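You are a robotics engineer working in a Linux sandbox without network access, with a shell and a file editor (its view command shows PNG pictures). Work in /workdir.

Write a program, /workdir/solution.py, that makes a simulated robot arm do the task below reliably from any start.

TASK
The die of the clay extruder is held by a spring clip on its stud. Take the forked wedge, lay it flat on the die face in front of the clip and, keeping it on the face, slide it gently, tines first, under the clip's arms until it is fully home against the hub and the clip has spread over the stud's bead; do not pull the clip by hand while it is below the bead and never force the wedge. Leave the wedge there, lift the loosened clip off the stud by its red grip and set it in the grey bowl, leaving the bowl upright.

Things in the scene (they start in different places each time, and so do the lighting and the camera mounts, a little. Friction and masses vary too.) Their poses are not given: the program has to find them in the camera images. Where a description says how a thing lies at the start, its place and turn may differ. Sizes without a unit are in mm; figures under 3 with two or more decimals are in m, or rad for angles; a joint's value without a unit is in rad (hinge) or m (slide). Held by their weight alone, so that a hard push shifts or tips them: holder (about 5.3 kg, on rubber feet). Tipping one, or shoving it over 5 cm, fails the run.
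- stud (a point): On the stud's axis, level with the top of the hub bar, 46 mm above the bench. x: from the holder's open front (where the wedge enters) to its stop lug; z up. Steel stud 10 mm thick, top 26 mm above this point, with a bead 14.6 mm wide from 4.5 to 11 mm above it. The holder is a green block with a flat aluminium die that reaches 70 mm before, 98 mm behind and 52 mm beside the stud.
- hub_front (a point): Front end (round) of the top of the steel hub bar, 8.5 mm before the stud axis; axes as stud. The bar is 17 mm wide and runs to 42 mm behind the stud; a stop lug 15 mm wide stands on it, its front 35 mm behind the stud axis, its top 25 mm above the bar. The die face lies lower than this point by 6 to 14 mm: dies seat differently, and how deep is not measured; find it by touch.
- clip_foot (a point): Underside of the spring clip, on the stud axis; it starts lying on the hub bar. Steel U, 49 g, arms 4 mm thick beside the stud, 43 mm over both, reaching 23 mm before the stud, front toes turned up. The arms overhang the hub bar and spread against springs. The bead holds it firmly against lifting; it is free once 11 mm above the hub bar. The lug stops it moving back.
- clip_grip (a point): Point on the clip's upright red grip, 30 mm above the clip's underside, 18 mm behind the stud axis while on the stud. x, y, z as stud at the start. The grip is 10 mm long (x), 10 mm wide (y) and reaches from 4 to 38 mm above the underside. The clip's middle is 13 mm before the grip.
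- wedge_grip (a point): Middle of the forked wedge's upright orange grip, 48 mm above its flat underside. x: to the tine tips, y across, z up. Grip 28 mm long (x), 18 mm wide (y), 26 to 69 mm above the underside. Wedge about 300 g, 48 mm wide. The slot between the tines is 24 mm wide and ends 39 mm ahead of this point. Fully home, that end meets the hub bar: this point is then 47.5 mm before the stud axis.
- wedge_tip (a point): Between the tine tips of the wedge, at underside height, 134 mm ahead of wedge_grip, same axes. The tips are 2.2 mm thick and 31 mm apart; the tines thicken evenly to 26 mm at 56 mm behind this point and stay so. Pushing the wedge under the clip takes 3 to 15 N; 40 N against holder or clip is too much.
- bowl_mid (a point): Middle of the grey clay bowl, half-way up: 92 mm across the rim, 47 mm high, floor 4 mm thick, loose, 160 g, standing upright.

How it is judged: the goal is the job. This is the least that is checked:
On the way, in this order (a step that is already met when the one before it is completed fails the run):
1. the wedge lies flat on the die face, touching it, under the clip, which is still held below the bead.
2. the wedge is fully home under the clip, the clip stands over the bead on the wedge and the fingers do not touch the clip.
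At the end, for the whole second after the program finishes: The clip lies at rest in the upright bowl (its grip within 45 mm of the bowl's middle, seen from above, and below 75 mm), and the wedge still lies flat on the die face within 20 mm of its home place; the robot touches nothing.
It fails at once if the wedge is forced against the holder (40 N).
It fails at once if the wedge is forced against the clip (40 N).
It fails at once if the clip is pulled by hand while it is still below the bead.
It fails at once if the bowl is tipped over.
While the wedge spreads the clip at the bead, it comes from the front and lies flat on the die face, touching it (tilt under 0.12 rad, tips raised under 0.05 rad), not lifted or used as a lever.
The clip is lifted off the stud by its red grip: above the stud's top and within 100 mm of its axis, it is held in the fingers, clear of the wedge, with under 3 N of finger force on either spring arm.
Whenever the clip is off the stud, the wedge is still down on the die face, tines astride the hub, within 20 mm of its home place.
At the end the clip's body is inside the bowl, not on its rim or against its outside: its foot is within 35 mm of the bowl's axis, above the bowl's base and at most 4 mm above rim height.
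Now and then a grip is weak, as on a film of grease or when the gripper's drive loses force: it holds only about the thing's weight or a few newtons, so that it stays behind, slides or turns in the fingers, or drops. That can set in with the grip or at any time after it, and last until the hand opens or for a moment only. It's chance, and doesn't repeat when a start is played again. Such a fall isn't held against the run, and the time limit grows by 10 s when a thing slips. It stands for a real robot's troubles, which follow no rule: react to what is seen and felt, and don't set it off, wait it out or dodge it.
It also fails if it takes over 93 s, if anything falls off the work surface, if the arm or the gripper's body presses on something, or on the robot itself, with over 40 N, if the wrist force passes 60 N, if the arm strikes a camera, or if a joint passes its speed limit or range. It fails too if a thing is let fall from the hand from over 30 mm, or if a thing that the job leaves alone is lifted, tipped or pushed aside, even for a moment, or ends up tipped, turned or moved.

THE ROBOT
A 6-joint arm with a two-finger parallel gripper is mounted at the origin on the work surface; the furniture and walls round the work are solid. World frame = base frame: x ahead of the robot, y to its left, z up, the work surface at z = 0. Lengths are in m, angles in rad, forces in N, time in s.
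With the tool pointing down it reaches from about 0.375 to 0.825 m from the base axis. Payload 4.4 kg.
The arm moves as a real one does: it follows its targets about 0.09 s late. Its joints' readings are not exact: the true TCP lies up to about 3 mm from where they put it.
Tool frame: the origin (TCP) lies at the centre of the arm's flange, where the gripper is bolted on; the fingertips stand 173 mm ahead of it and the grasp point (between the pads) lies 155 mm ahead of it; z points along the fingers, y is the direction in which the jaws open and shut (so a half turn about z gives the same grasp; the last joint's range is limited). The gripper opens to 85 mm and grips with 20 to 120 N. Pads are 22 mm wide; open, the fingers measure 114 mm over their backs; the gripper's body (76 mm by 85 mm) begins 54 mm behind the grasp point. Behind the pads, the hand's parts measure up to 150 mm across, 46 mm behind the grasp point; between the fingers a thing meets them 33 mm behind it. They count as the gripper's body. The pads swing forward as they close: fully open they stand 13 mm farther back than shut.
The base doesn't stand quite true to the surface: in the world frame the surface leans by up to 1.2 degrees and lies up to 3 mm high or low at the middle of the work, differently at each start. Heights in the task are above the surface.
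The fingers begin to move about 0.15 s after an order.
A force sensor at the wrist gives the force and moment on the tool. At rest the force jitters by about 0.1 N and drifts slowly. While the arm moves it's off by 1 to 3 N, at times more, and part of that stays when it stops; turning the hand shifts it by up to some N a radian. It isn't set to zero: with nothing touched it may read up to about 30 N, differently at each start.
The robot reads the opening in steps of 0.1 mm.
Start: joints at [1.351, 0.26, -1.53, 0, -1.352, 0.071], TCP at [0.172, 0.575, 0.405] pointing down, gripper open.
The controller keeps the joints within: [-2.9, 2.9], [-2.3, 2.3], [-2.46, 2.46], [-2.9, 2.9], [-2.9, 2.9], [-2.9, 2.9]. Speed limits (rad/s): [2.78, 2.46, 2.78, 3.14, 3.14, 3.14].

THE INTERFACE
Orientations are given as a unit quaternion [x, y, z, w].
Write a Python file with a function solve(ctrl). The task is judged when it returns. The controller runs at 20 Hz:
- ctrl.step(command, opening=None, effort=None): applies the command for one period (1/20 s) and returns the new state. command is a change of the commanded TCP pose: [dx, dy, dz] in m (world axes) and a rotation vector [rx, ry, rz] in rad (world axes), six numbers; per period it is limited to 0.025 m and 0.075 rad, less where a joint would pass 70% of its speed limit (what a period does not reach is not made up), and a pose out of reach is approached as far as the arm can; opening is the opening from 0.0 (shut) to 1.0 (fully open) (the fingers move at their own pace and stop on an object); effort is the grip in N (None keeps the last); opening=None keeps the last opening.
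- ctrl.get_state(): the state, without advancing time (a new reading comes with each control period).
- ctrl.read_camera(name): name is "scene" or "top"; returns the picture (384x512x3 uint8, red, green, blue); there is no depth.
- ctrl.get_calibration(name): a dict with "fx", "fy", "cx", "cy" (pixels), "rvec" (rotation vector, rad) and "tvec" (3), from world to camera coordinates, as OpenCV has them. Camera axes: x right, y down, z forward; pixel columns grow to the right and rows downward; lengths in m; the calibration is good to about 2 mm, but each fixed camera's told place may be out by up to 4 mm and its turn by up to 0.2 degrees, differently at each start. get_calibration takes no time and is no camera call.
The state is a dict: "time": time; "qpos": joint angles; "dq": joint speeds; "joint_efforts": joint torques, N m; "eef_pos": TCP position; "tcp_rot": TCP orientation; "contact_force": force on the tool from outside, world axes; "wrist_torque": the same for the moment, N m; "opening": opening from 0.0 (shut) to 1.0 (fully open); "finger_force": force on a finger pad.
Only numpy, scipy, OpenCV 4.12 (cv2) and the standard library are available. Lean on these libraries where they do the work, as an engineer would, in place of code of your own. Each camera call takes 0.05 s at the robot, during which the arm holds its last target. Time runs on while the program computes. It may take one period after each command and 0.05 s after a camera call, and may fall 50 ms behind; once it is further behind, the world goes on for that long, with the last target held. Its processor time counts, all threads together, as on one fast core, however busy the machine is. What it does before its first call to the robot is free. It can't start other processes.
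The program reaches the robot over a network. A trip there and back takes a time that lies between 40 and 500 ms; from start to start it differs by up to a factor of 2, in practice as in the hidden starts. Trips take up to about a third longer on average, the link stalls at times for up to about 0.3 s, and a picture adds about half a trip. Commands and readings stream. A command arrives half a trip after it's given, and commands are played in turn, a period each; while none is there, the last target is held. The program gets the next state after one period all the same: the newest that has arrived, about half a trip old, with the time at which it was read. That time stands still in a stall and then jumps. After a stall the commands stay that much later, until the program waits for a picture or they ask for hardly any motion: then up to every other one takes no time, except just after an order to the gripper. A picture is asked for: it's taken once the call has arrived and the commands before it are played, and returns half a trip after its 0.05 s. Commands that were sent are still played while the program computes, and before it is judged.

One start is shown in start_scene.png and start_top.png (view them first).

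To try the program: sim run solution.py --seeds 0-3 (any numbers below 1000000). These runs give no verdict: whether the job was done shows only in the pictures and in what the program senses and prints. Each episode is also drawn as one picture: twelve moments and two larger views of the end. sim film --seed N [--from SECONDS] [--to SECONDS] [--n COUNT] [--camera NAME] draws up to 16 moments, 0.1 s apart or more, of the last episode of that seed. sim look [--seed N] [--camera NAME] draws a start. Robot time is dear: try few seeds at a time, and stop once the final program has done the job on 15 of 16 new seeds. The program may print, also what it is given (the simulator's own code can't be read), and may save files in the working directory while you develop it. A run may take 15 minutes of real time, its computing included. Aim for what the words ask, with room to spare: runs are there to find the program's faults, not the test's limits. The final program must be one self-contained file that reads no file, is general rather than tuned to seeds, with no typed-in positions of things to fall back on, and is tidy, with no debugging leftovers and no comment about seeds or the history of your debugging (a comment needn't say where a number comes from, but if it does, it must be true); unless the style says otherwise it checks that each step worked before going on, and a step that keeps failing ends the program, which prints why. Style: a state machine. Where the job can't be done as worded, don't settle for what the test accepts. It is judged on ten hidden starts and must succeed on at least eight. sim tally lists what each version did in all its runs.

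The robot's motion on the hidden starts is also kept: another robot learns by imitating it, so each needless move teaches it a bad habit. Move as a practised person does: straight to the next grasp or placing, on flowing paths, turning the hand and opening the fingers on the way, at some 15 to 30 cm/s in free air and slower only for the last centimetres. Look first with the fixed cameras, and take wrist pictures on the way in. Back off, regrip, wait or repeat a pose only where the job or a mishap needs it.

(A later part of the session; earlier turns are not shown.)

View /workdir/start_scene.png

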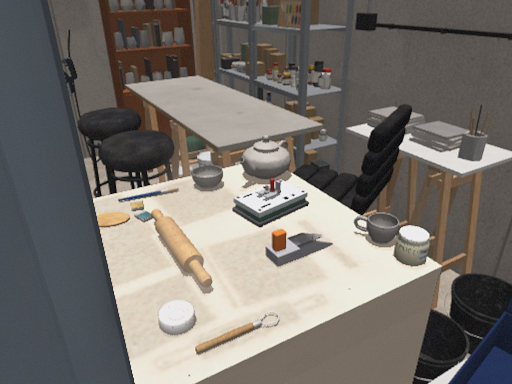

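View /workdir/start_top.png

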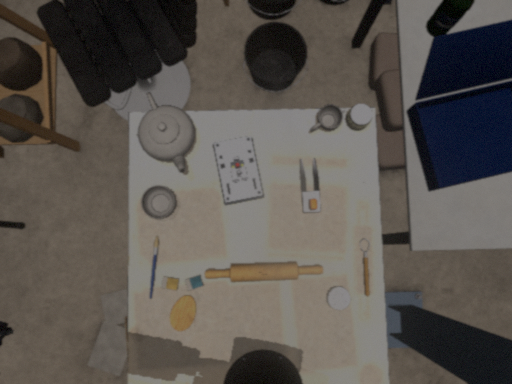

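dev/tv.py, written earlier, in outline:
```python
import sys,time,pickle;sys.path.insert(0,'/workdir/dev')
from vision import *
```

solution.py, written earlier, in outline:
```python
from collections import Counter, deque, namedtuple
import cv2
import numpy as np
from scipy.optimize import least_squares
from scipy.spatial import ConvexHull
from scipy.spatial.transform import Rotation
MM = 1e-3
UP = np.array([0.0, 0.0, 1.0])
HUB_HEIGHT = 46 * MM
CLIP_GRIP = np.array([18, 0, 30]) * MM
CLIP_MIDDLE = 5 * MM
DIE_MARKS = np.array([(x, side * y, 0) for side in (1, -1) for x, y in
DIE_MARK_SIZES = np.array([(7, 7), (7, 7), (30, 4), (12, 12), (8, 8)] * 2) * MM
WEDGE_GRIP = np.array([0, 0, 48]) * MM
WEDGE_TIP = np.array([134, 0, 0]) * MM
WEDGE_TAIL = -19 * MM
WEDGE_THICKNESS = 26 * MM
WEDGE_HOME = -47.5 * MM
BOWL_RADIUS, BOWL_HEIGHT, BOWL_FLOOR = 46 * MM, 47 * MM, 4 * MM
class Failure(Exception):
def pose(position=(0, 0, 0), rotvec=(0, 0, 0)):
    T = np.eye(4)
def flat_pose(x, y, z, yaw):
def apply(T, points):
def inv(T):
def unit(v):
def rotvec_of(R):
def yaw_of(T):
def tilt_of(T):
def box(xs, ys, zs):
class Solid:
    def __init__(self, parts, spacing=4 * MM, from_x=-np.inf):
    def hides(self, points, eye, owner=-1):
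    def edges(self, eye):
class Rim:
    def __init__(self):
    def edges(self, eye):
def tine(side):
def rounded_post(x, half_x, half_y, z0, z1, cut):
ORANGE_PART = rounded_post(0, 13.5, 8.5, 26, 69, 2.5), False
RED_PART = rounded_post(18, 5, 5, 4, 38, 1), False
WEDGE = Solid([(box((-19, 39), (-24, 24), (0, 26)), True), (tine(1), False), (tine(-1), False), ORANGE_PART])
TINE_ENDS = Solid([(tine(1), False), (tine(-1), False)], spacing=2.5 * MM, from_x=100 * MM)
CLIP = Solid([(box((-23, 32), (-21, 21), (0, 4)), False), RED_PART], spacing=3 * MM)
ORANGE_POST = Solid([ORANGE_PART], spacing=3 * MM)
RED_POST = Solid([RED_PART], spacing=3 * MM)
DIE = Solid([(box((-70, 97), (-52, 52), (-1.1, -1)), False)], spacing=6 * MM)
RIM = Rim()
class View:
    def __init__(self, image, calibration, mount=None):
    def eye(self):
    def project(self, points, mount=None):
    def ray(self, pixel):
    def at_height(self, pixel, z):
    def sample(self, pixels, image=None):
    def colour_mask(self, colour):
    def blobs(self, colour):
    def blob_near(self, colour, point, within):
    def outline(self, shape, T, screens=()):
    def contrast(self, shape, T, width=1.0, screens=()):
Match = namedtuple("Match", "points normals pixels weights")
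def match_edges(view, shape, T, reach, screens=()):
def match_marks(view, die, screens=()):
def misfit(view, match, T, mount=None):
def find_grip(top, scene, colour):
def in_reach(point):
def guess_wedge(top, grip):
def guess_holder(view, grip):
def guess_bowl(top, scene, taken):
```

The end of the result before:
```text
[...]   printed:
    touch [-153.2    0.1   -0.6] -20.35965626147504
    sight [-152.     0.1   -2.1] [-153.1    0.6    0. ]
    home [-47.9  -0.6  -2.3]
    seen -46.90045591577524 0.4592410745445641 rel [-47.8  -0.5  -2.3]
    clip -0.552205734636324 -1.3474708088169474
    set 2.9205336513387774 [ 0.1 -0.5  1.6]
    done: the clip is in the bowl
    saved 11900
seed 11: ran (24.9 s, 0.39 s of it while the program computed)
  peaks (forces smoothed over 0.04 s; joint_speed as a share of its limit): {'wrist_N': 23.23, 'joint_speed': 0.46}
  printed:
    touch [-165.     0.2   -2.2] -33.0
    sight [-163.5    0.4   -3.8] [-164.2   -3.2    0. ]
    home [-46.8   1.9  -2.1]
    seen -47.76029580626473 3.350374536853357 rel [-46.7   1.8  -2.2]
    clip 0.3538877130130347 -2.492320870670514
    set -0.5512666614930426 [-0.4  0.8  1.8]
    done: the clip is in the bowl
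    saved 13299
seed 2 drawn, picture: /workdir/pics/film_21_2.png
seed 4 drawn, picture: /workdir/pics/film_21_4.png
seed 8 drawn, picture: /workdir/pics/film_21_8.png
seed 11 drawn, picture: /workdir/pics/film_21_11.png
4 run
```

```bash
cd /workdir; python3 dev/plot.py 29759 7 23 /tmp/p.png; python3 dev/plot.py 11900 5 21 /tmp/q.png;python3 dev/plot.py 13299 6.5 23 /tmp/r.png
cat > dev/sight.py <<'E'
import sys,pickle;sys.path.insert(0,'/workdir/dev');sys.path.insert(0,'/workdir')
from tv import draw
from solution import *
np.set_printoptions(precision=1,suppress=True,linewidth=200)
rows=[]
for k in sys.argv[1:]:
    d=pickle.load(open(f'runs/{k}.pkl','rb'));P=d['pics'];L=survey(*[View(p[3],d['cal'][p[0]]) for p in P[:2]])
    def get(tag,n):
        p=[p for p in P if p[1]==tag and p[0]==n][-1];s=d['log'][p[2]];H=inv(L.die)@pose(s['eef_pos'],Rotation.from_quat(s['tcp_rot']).as_rotvec())@TCP_TO_HAND@inv(LANE_HOLD)
        return View(p[3],d['cal'][n],L.mounts[n=='scene']),H
    (top,H),(sc,_)=get('sight_wedge','top'),get('sight_wedge','scene');f=H[:3,3]
    E=L.die@pose((f[0],f[1],0));W=locate_tines(top,sc,E);y=lambda T:(inv(L.die)@T)[1,3]*1e3
    s=[s for s in d['log'] if s['tag']=='release_wedge'][0];H2=inv(L.die)@pose(s['eef_pos'],Rotation.from_quat(s['tcp_rot']).as_rotvec())@TCP_TO_HAND
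    t2,s2=get('inspect','top')[0],get('inspect','scene')[0];h=L.die@pose((WEDGE_HOME,0,0));sp=(.003,.005,0,0,0,0);mv=(H2[1,3]-f[1])*1e3
    print(k,'joint %.1f top %.1f scene %.1f'%(y(W),*[y(refine([v],TINE_ENDS,W,(.002,.005,0,0,0,0),(1.5,1.25))) for v in(top,sc)]),'| later top %.1f scene %.1f'%tuple(y(refine([v],ORANGE_POST,h,sp))-mv for v in(t2,s2)),'moved %.1f'%mv)
    c=apply(W,WEDGE_TIP*.9)
    rows.append(np.hstack([draw(top,[(TINE_ENDS,W)],c,24,20,9),draw(sc,[(TINE_ENDS,W)],c,30,20,9),draw(t2,[(ORANGE_POST,h),(DIE_MARKS,L.die)],apply(h,UP*.03),24,20,9),draw(s2,[(ORANGE_POST,h)],apply(h,UP*.04),24,20,9)]))
cv2.imwrite('/tmp/a.png',np.vstack(rows[-4:]))
E
python3 dev/sight.py 29759 11900 13299
```

View /tmp/a.png

View /tmp/p.png

View /tmp/q.png

View /tmp/r.png

View /workdir/pics/film_21_4.png

```text
29759 joint 0.8 top 1.2 scene -0.4 | later top 3.9 scene 5.5 moved -1.4
11900 joint 0.6 top 0.6 scene 0.7 | later top 0.2 scene 1.0 moved -0.6
13299 joint -3.2 top -2.4 scene -3.6 | later top 1.0 scene 1.8 moved 1.5
```

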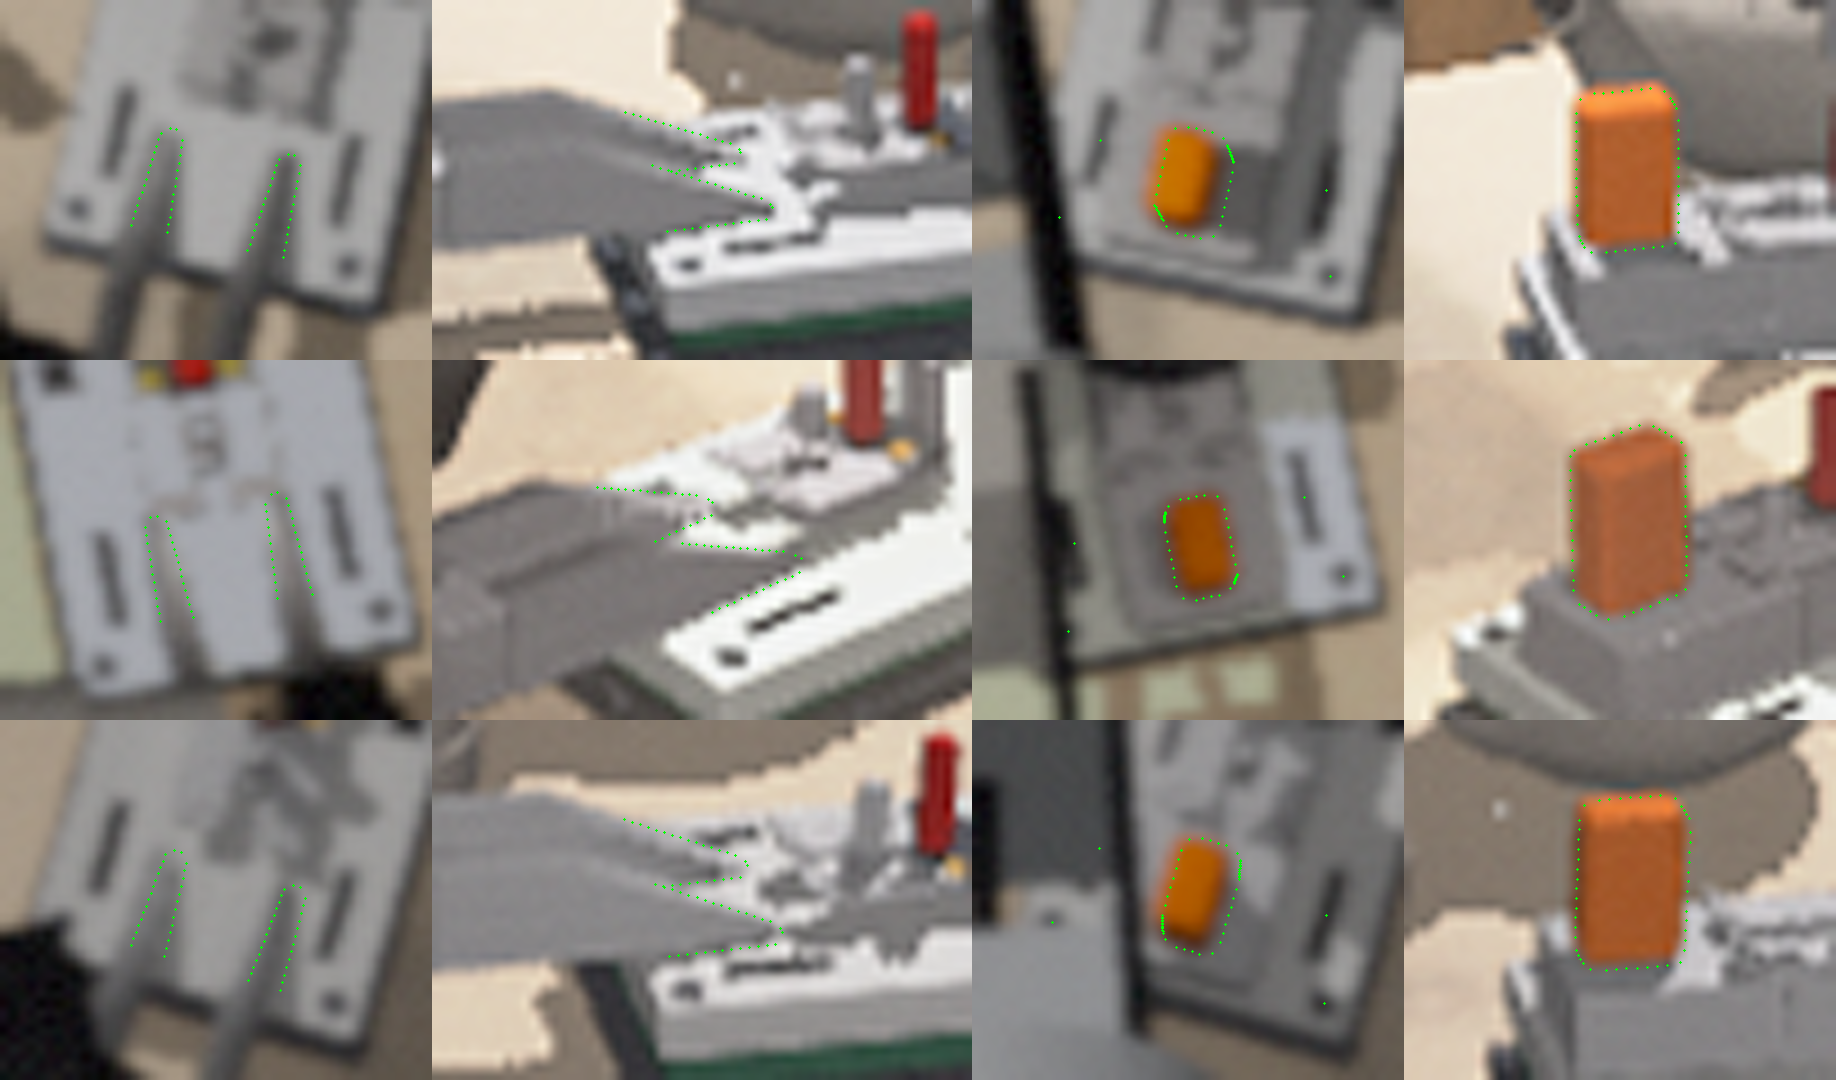

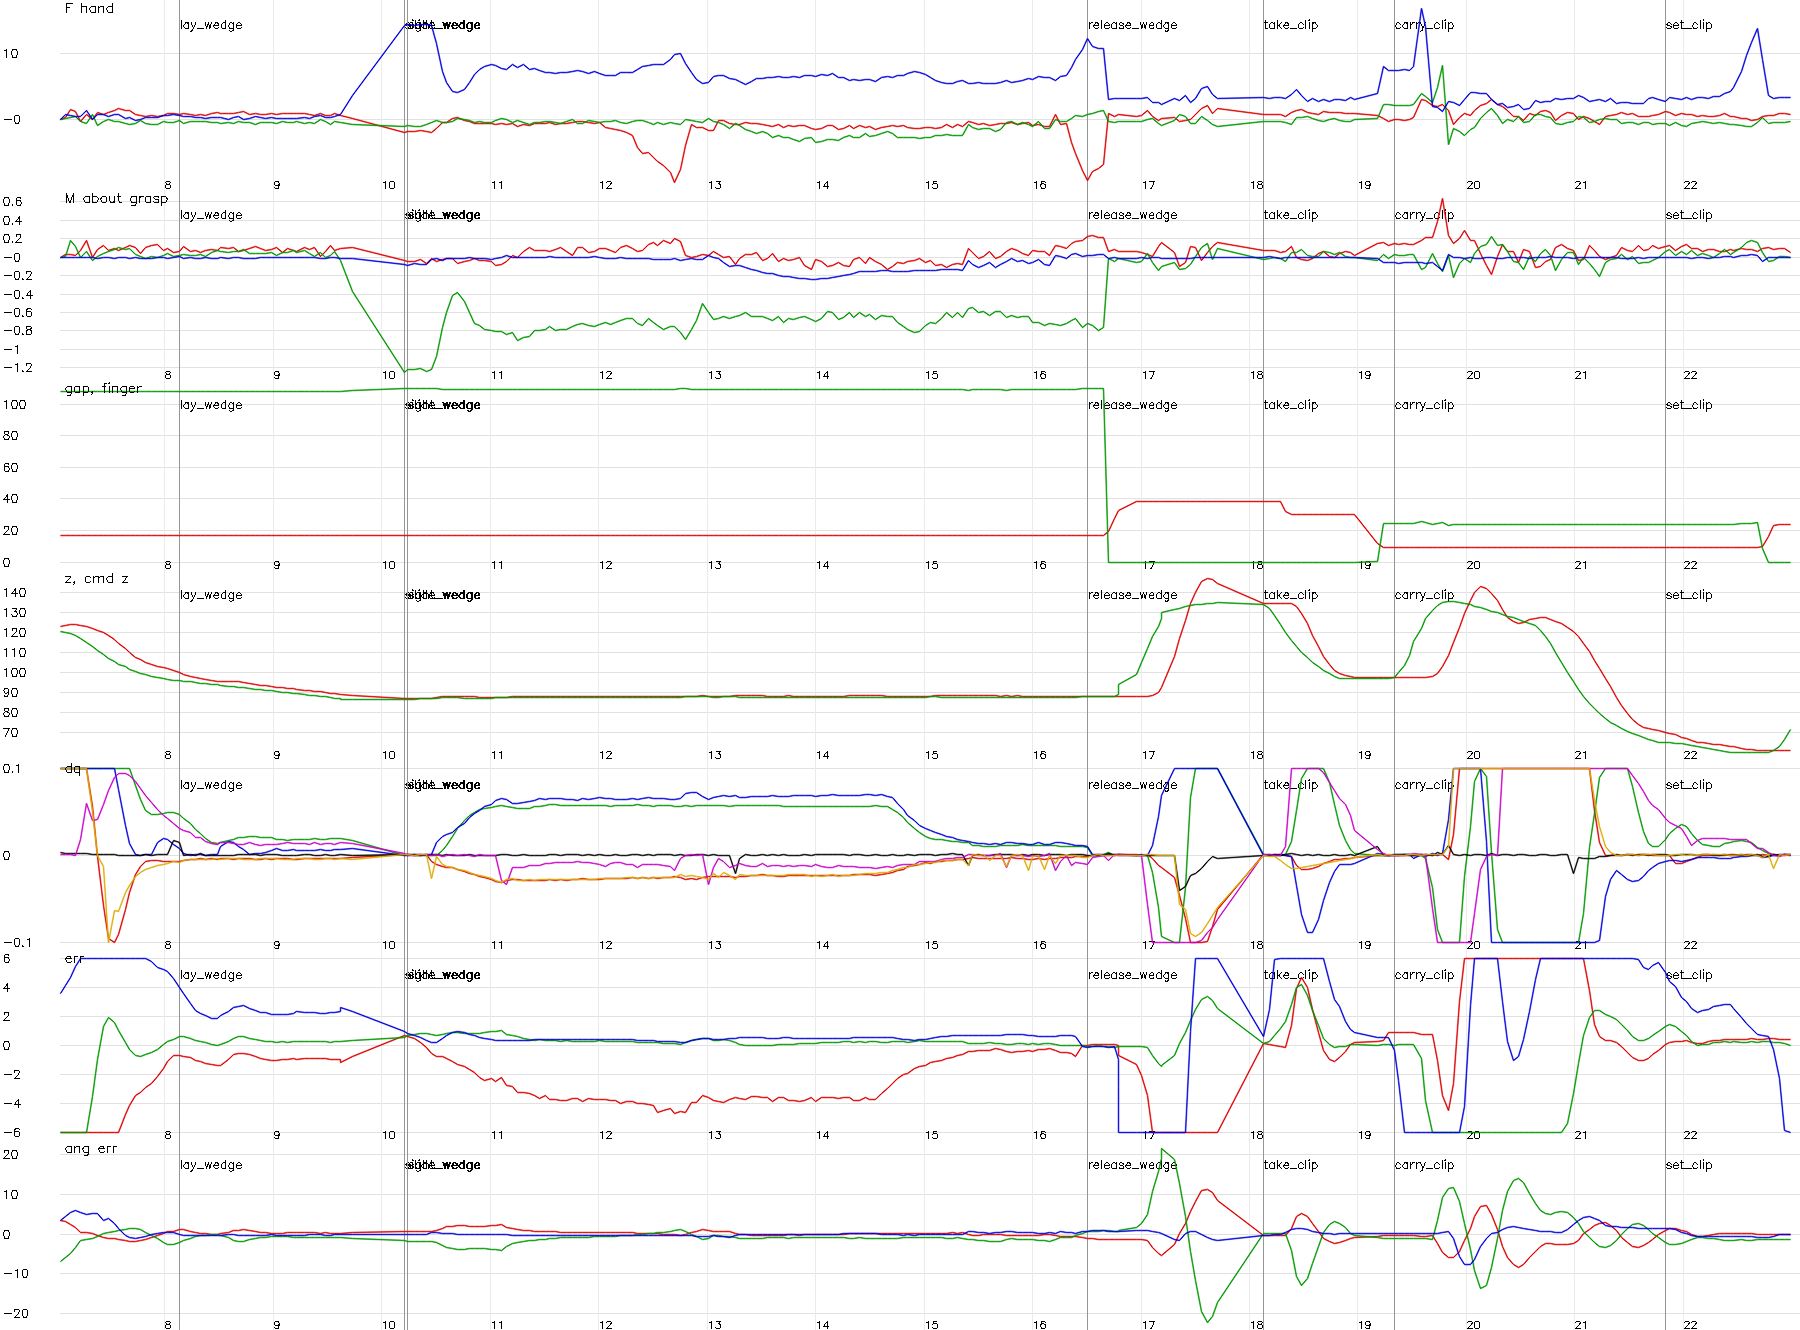

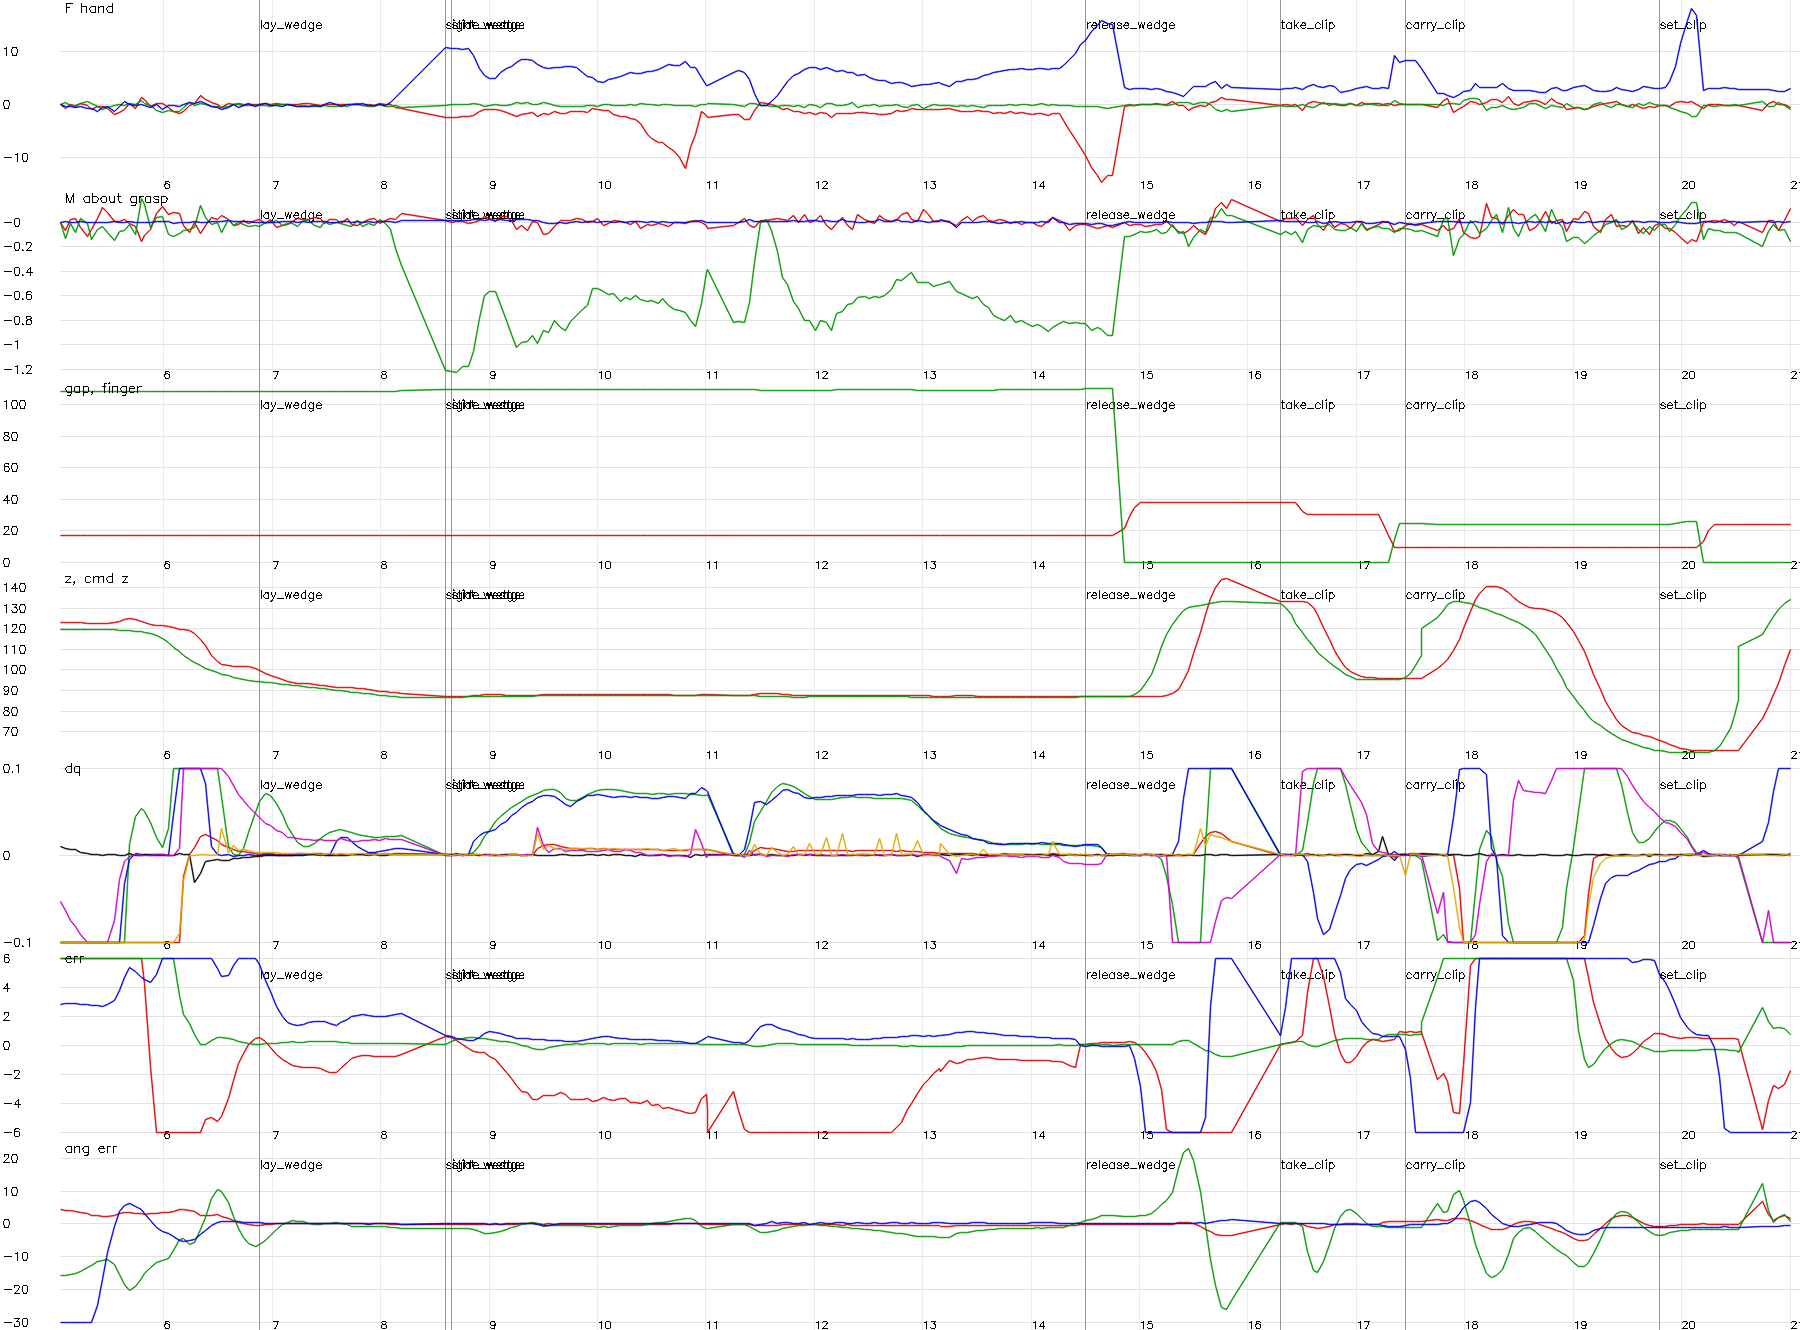

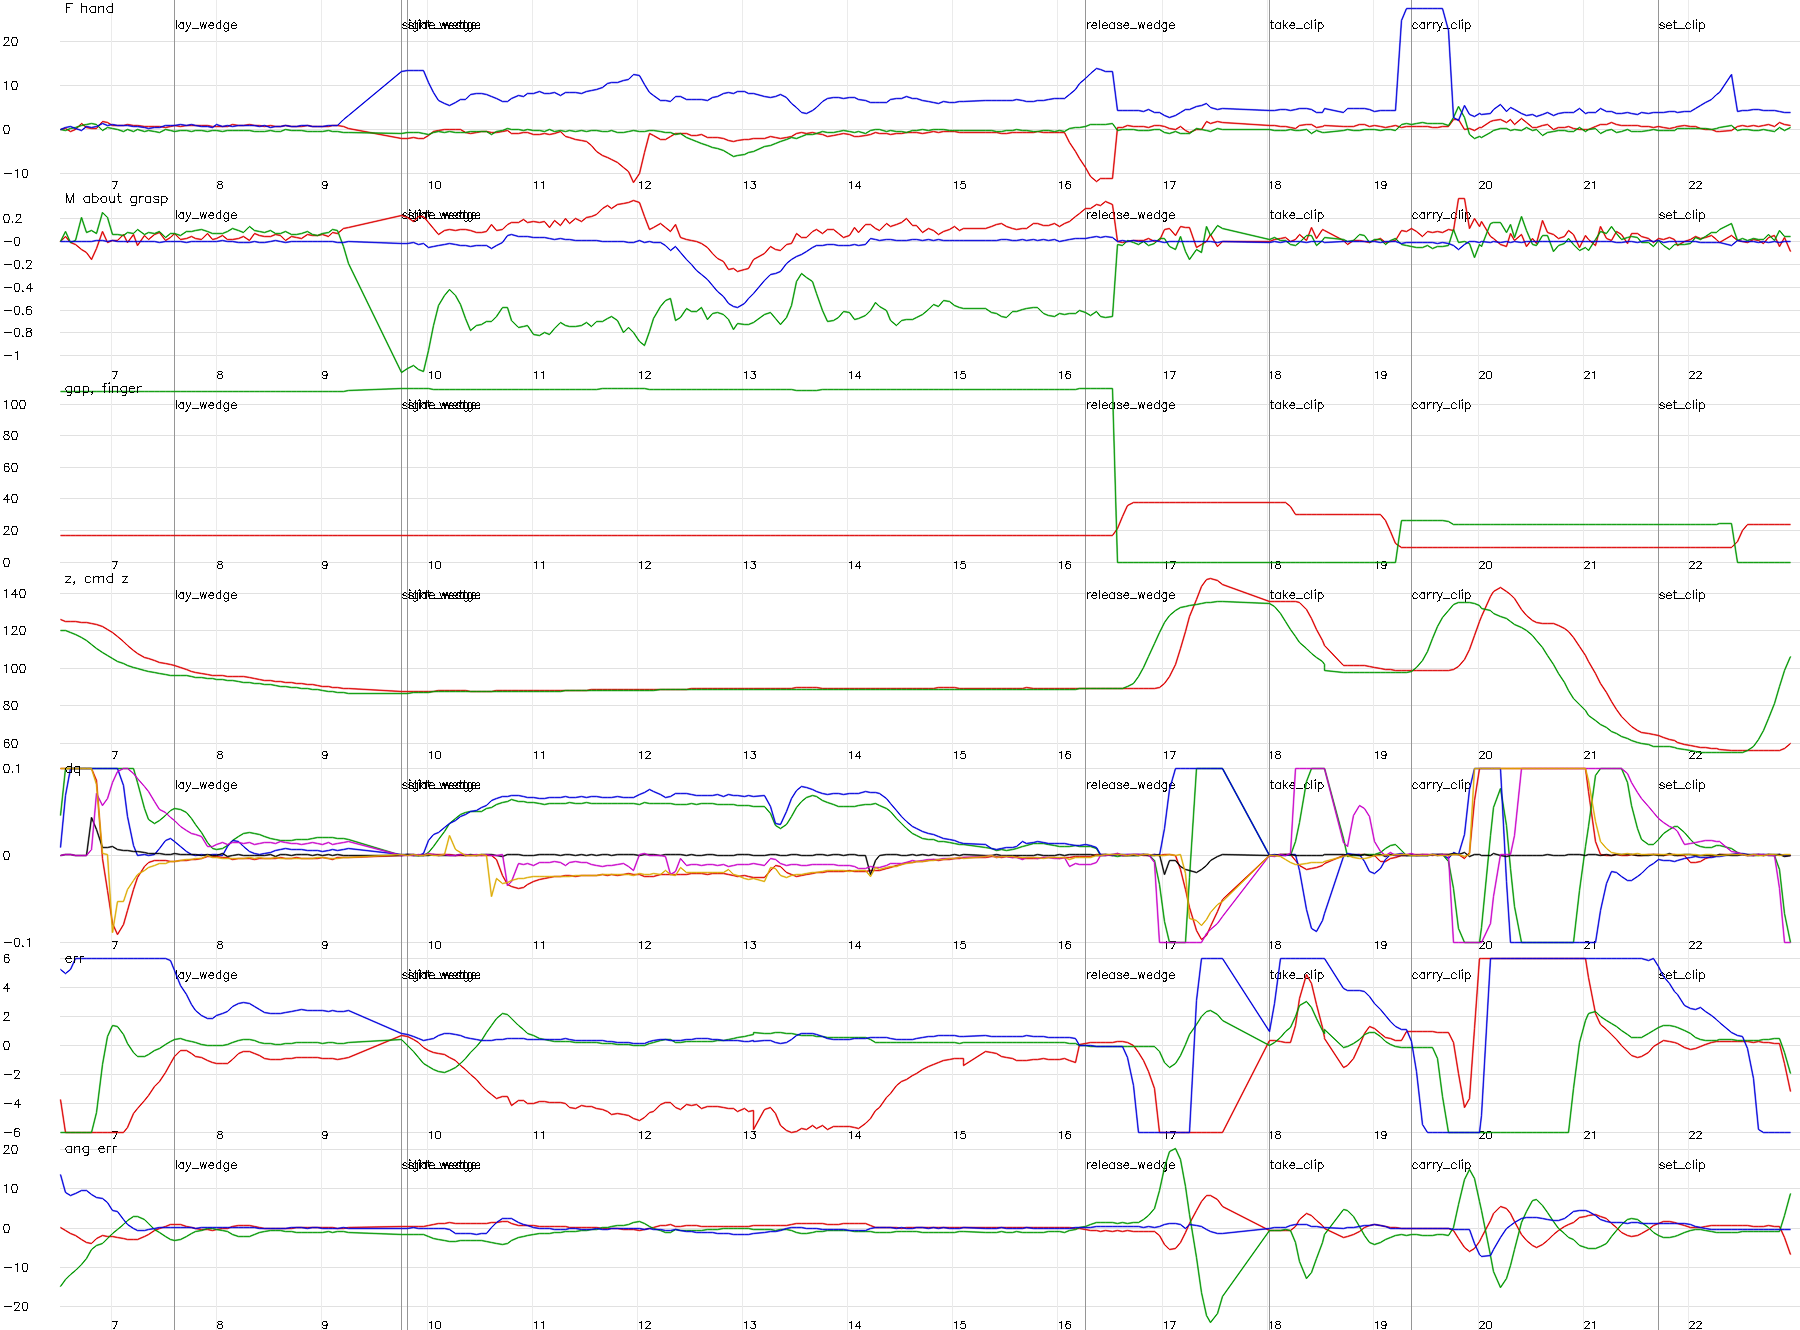

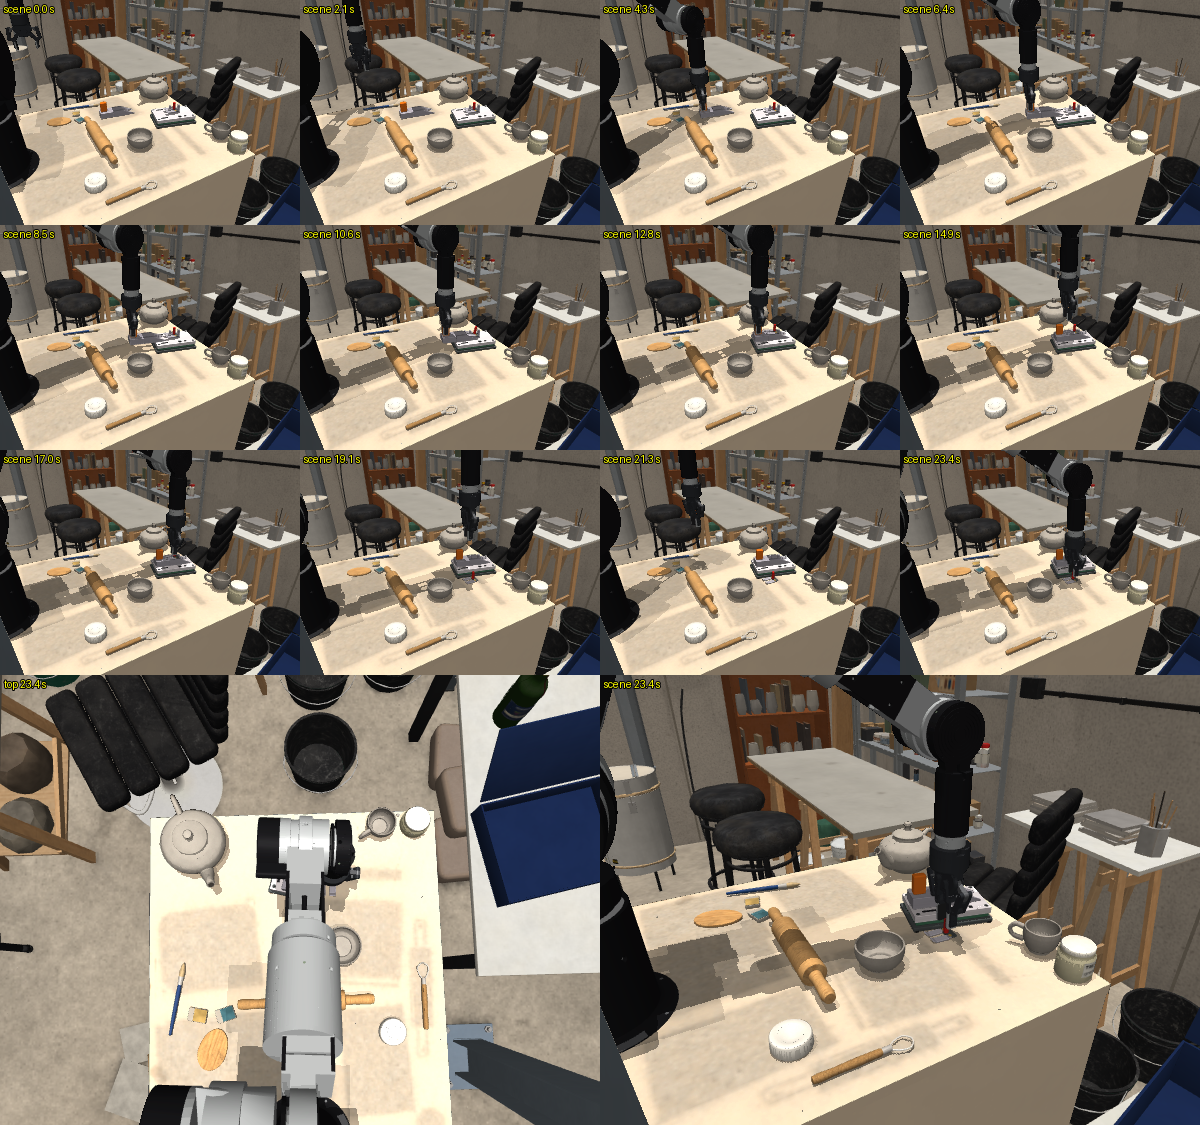

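```bash
cd /workdir; cat > dev/sight2.py <<'E'
import sys,pickle;sys.path.insert(0,'/workdir/dev');sys.path.insert(0,'/workdir')
from tv import draw
from solution import *
import solution as S
np.set_printoptions(precision=1,suppress=True,linewidth=200)
def part(a,b,parts=None):
    s=Solid(parts or [(tine(1),False),(tine(-1),False)],spacing=2.5*MM,from_x=a*MM);m=s.points[:,0]<b*MM
    for n in'points along n1 n2 part creases'.split():setattr(s,n,getattr(s,n)[m])
    return s
def cases(keys):
  for k in keys:
    d=pickle.load(open(f'runs/{k}.pkl','rb'));P=d['pics'];L=survey(*[View(p[3],d['cal'][p[0]]) for p in P[:2]])
    hand=lambda s:inv(L.die)@pose(s['eef_pos'],Rotation.from_quat(s['tcp_rot']).as_rotvec())@TCP_TO_HAND
    def get(tags,n,i=-1):
        p=[p for p in P if p[1] in tags and p[0]==n][i];return View(p[3],d['cal'][n],L.mounts[n=='scene']),hand(d['log'][min(p[2],len(d['log'])-1)])
    (top,H),(sc,_)=get(('sight_wedge','pic'),'top'),get(('sight_wedge','pic'),'scene')
    H2=hand([s for s in d['log'] if s['tag'] in('release_wedge','open')][0])
    t2=get(('inspect','open'),'top')[0];h=L.die@pose((WEDGE_HOME,0,0))
    c=t2.blob_near('orange',apply(h,WEDGE_GRIP),.02)
    truth=np.nan if c is None else apply(inv(L.die),t2.at_height(c,apply(h,UP*.06)[2]))[1]-(H2[1,3]-H[1,3])
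    yield k,L,top,sc,L.die@pose((H[0,3]-.002,H[1,3],0)),truth
if __name__=='__main__':
  rows=[]
  for k,L,top,sc,E,truth in cases(sys.argv[1:]):
    y=lambda T:(inv(L.die)@T)[1,3]*1e3;out=[]
    for views,sh in(([top],part(42,92)),([top],part(60,92)),([top],part(42,134)),([top],part(100,134)),([sc],part(42,95)),([sc],part(-20,95,[(box((-19,39),(-24,24),(0,26)),True),(tine(1),False),(tine(-1),False)]))):
        G=[E@pose((0,v,0)) for v in np.arange(-8,8.1,.5)*MM];b=max(G,key=lambda T:sum(v.contrast(sh,T) for v in views))
        out.append((y(b),y(refine(views,sh,b,(.001,.005,0,0,0,0),(1.5,1.25)))))
    print(k,'truth %.1f'%(truth*1e3),' '.join('%5.1f/%4.1f'%o for o in out))
    T=L.die@pose(((inv(L.die)@E)[0,3],np.nan_to_num(truth),0))
    rows.append(draw(top,[(part(42,134),T)],apply(E,WEDGE_TIP*.65),30,28,8))
  rows+=[rows[0]*0]*(-len(rows)%4)
  cv2.imwrite('/tmp/a.png',np.vstack([np.hstack(rows[i:i+4]) for i in range(0,len(rows),4)]))
E
python3 dev/sight2.py 42875 35949 29759 11900 13299; sim film --seed 4 --from 8 --to 8.6 --n 2 --camera top
```

View /tmp/a.png

```text
42875 truth -0.4  -0.2/-0.4  -0.2/-0.4  -0.2/-0.4  -0.7/-0.4   1.8/ 1.3   0.8/ 0.9
35949 truth 4.4   2.5/ 2.7   2.0/ 2.5   2.5/ 2.5   2.5/ 2.2   2.5/ 2.0   1.0/ 0.9
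29759 truth 3.6  -7.5/-8.6  -7.5/-8.5   1.5/ 3.1   0.5/ 1.2   4.0/ 2.6   3.5/ 2.8
11900 truth 0.6   0.6/-0.2   0.1/-0.4   0.6/ 0.3   0.6/ 0.6   1.1/ 0.6   0.6/ 0.5
13299 truth 1.0   0.9/ 1.4   0.9/ 1.4  -1.1/ 0.3  -2.6/-1.6  -0.1/-0.4  -0.6/-1.1
picture: /workdir/pics/part_2_4.png
```

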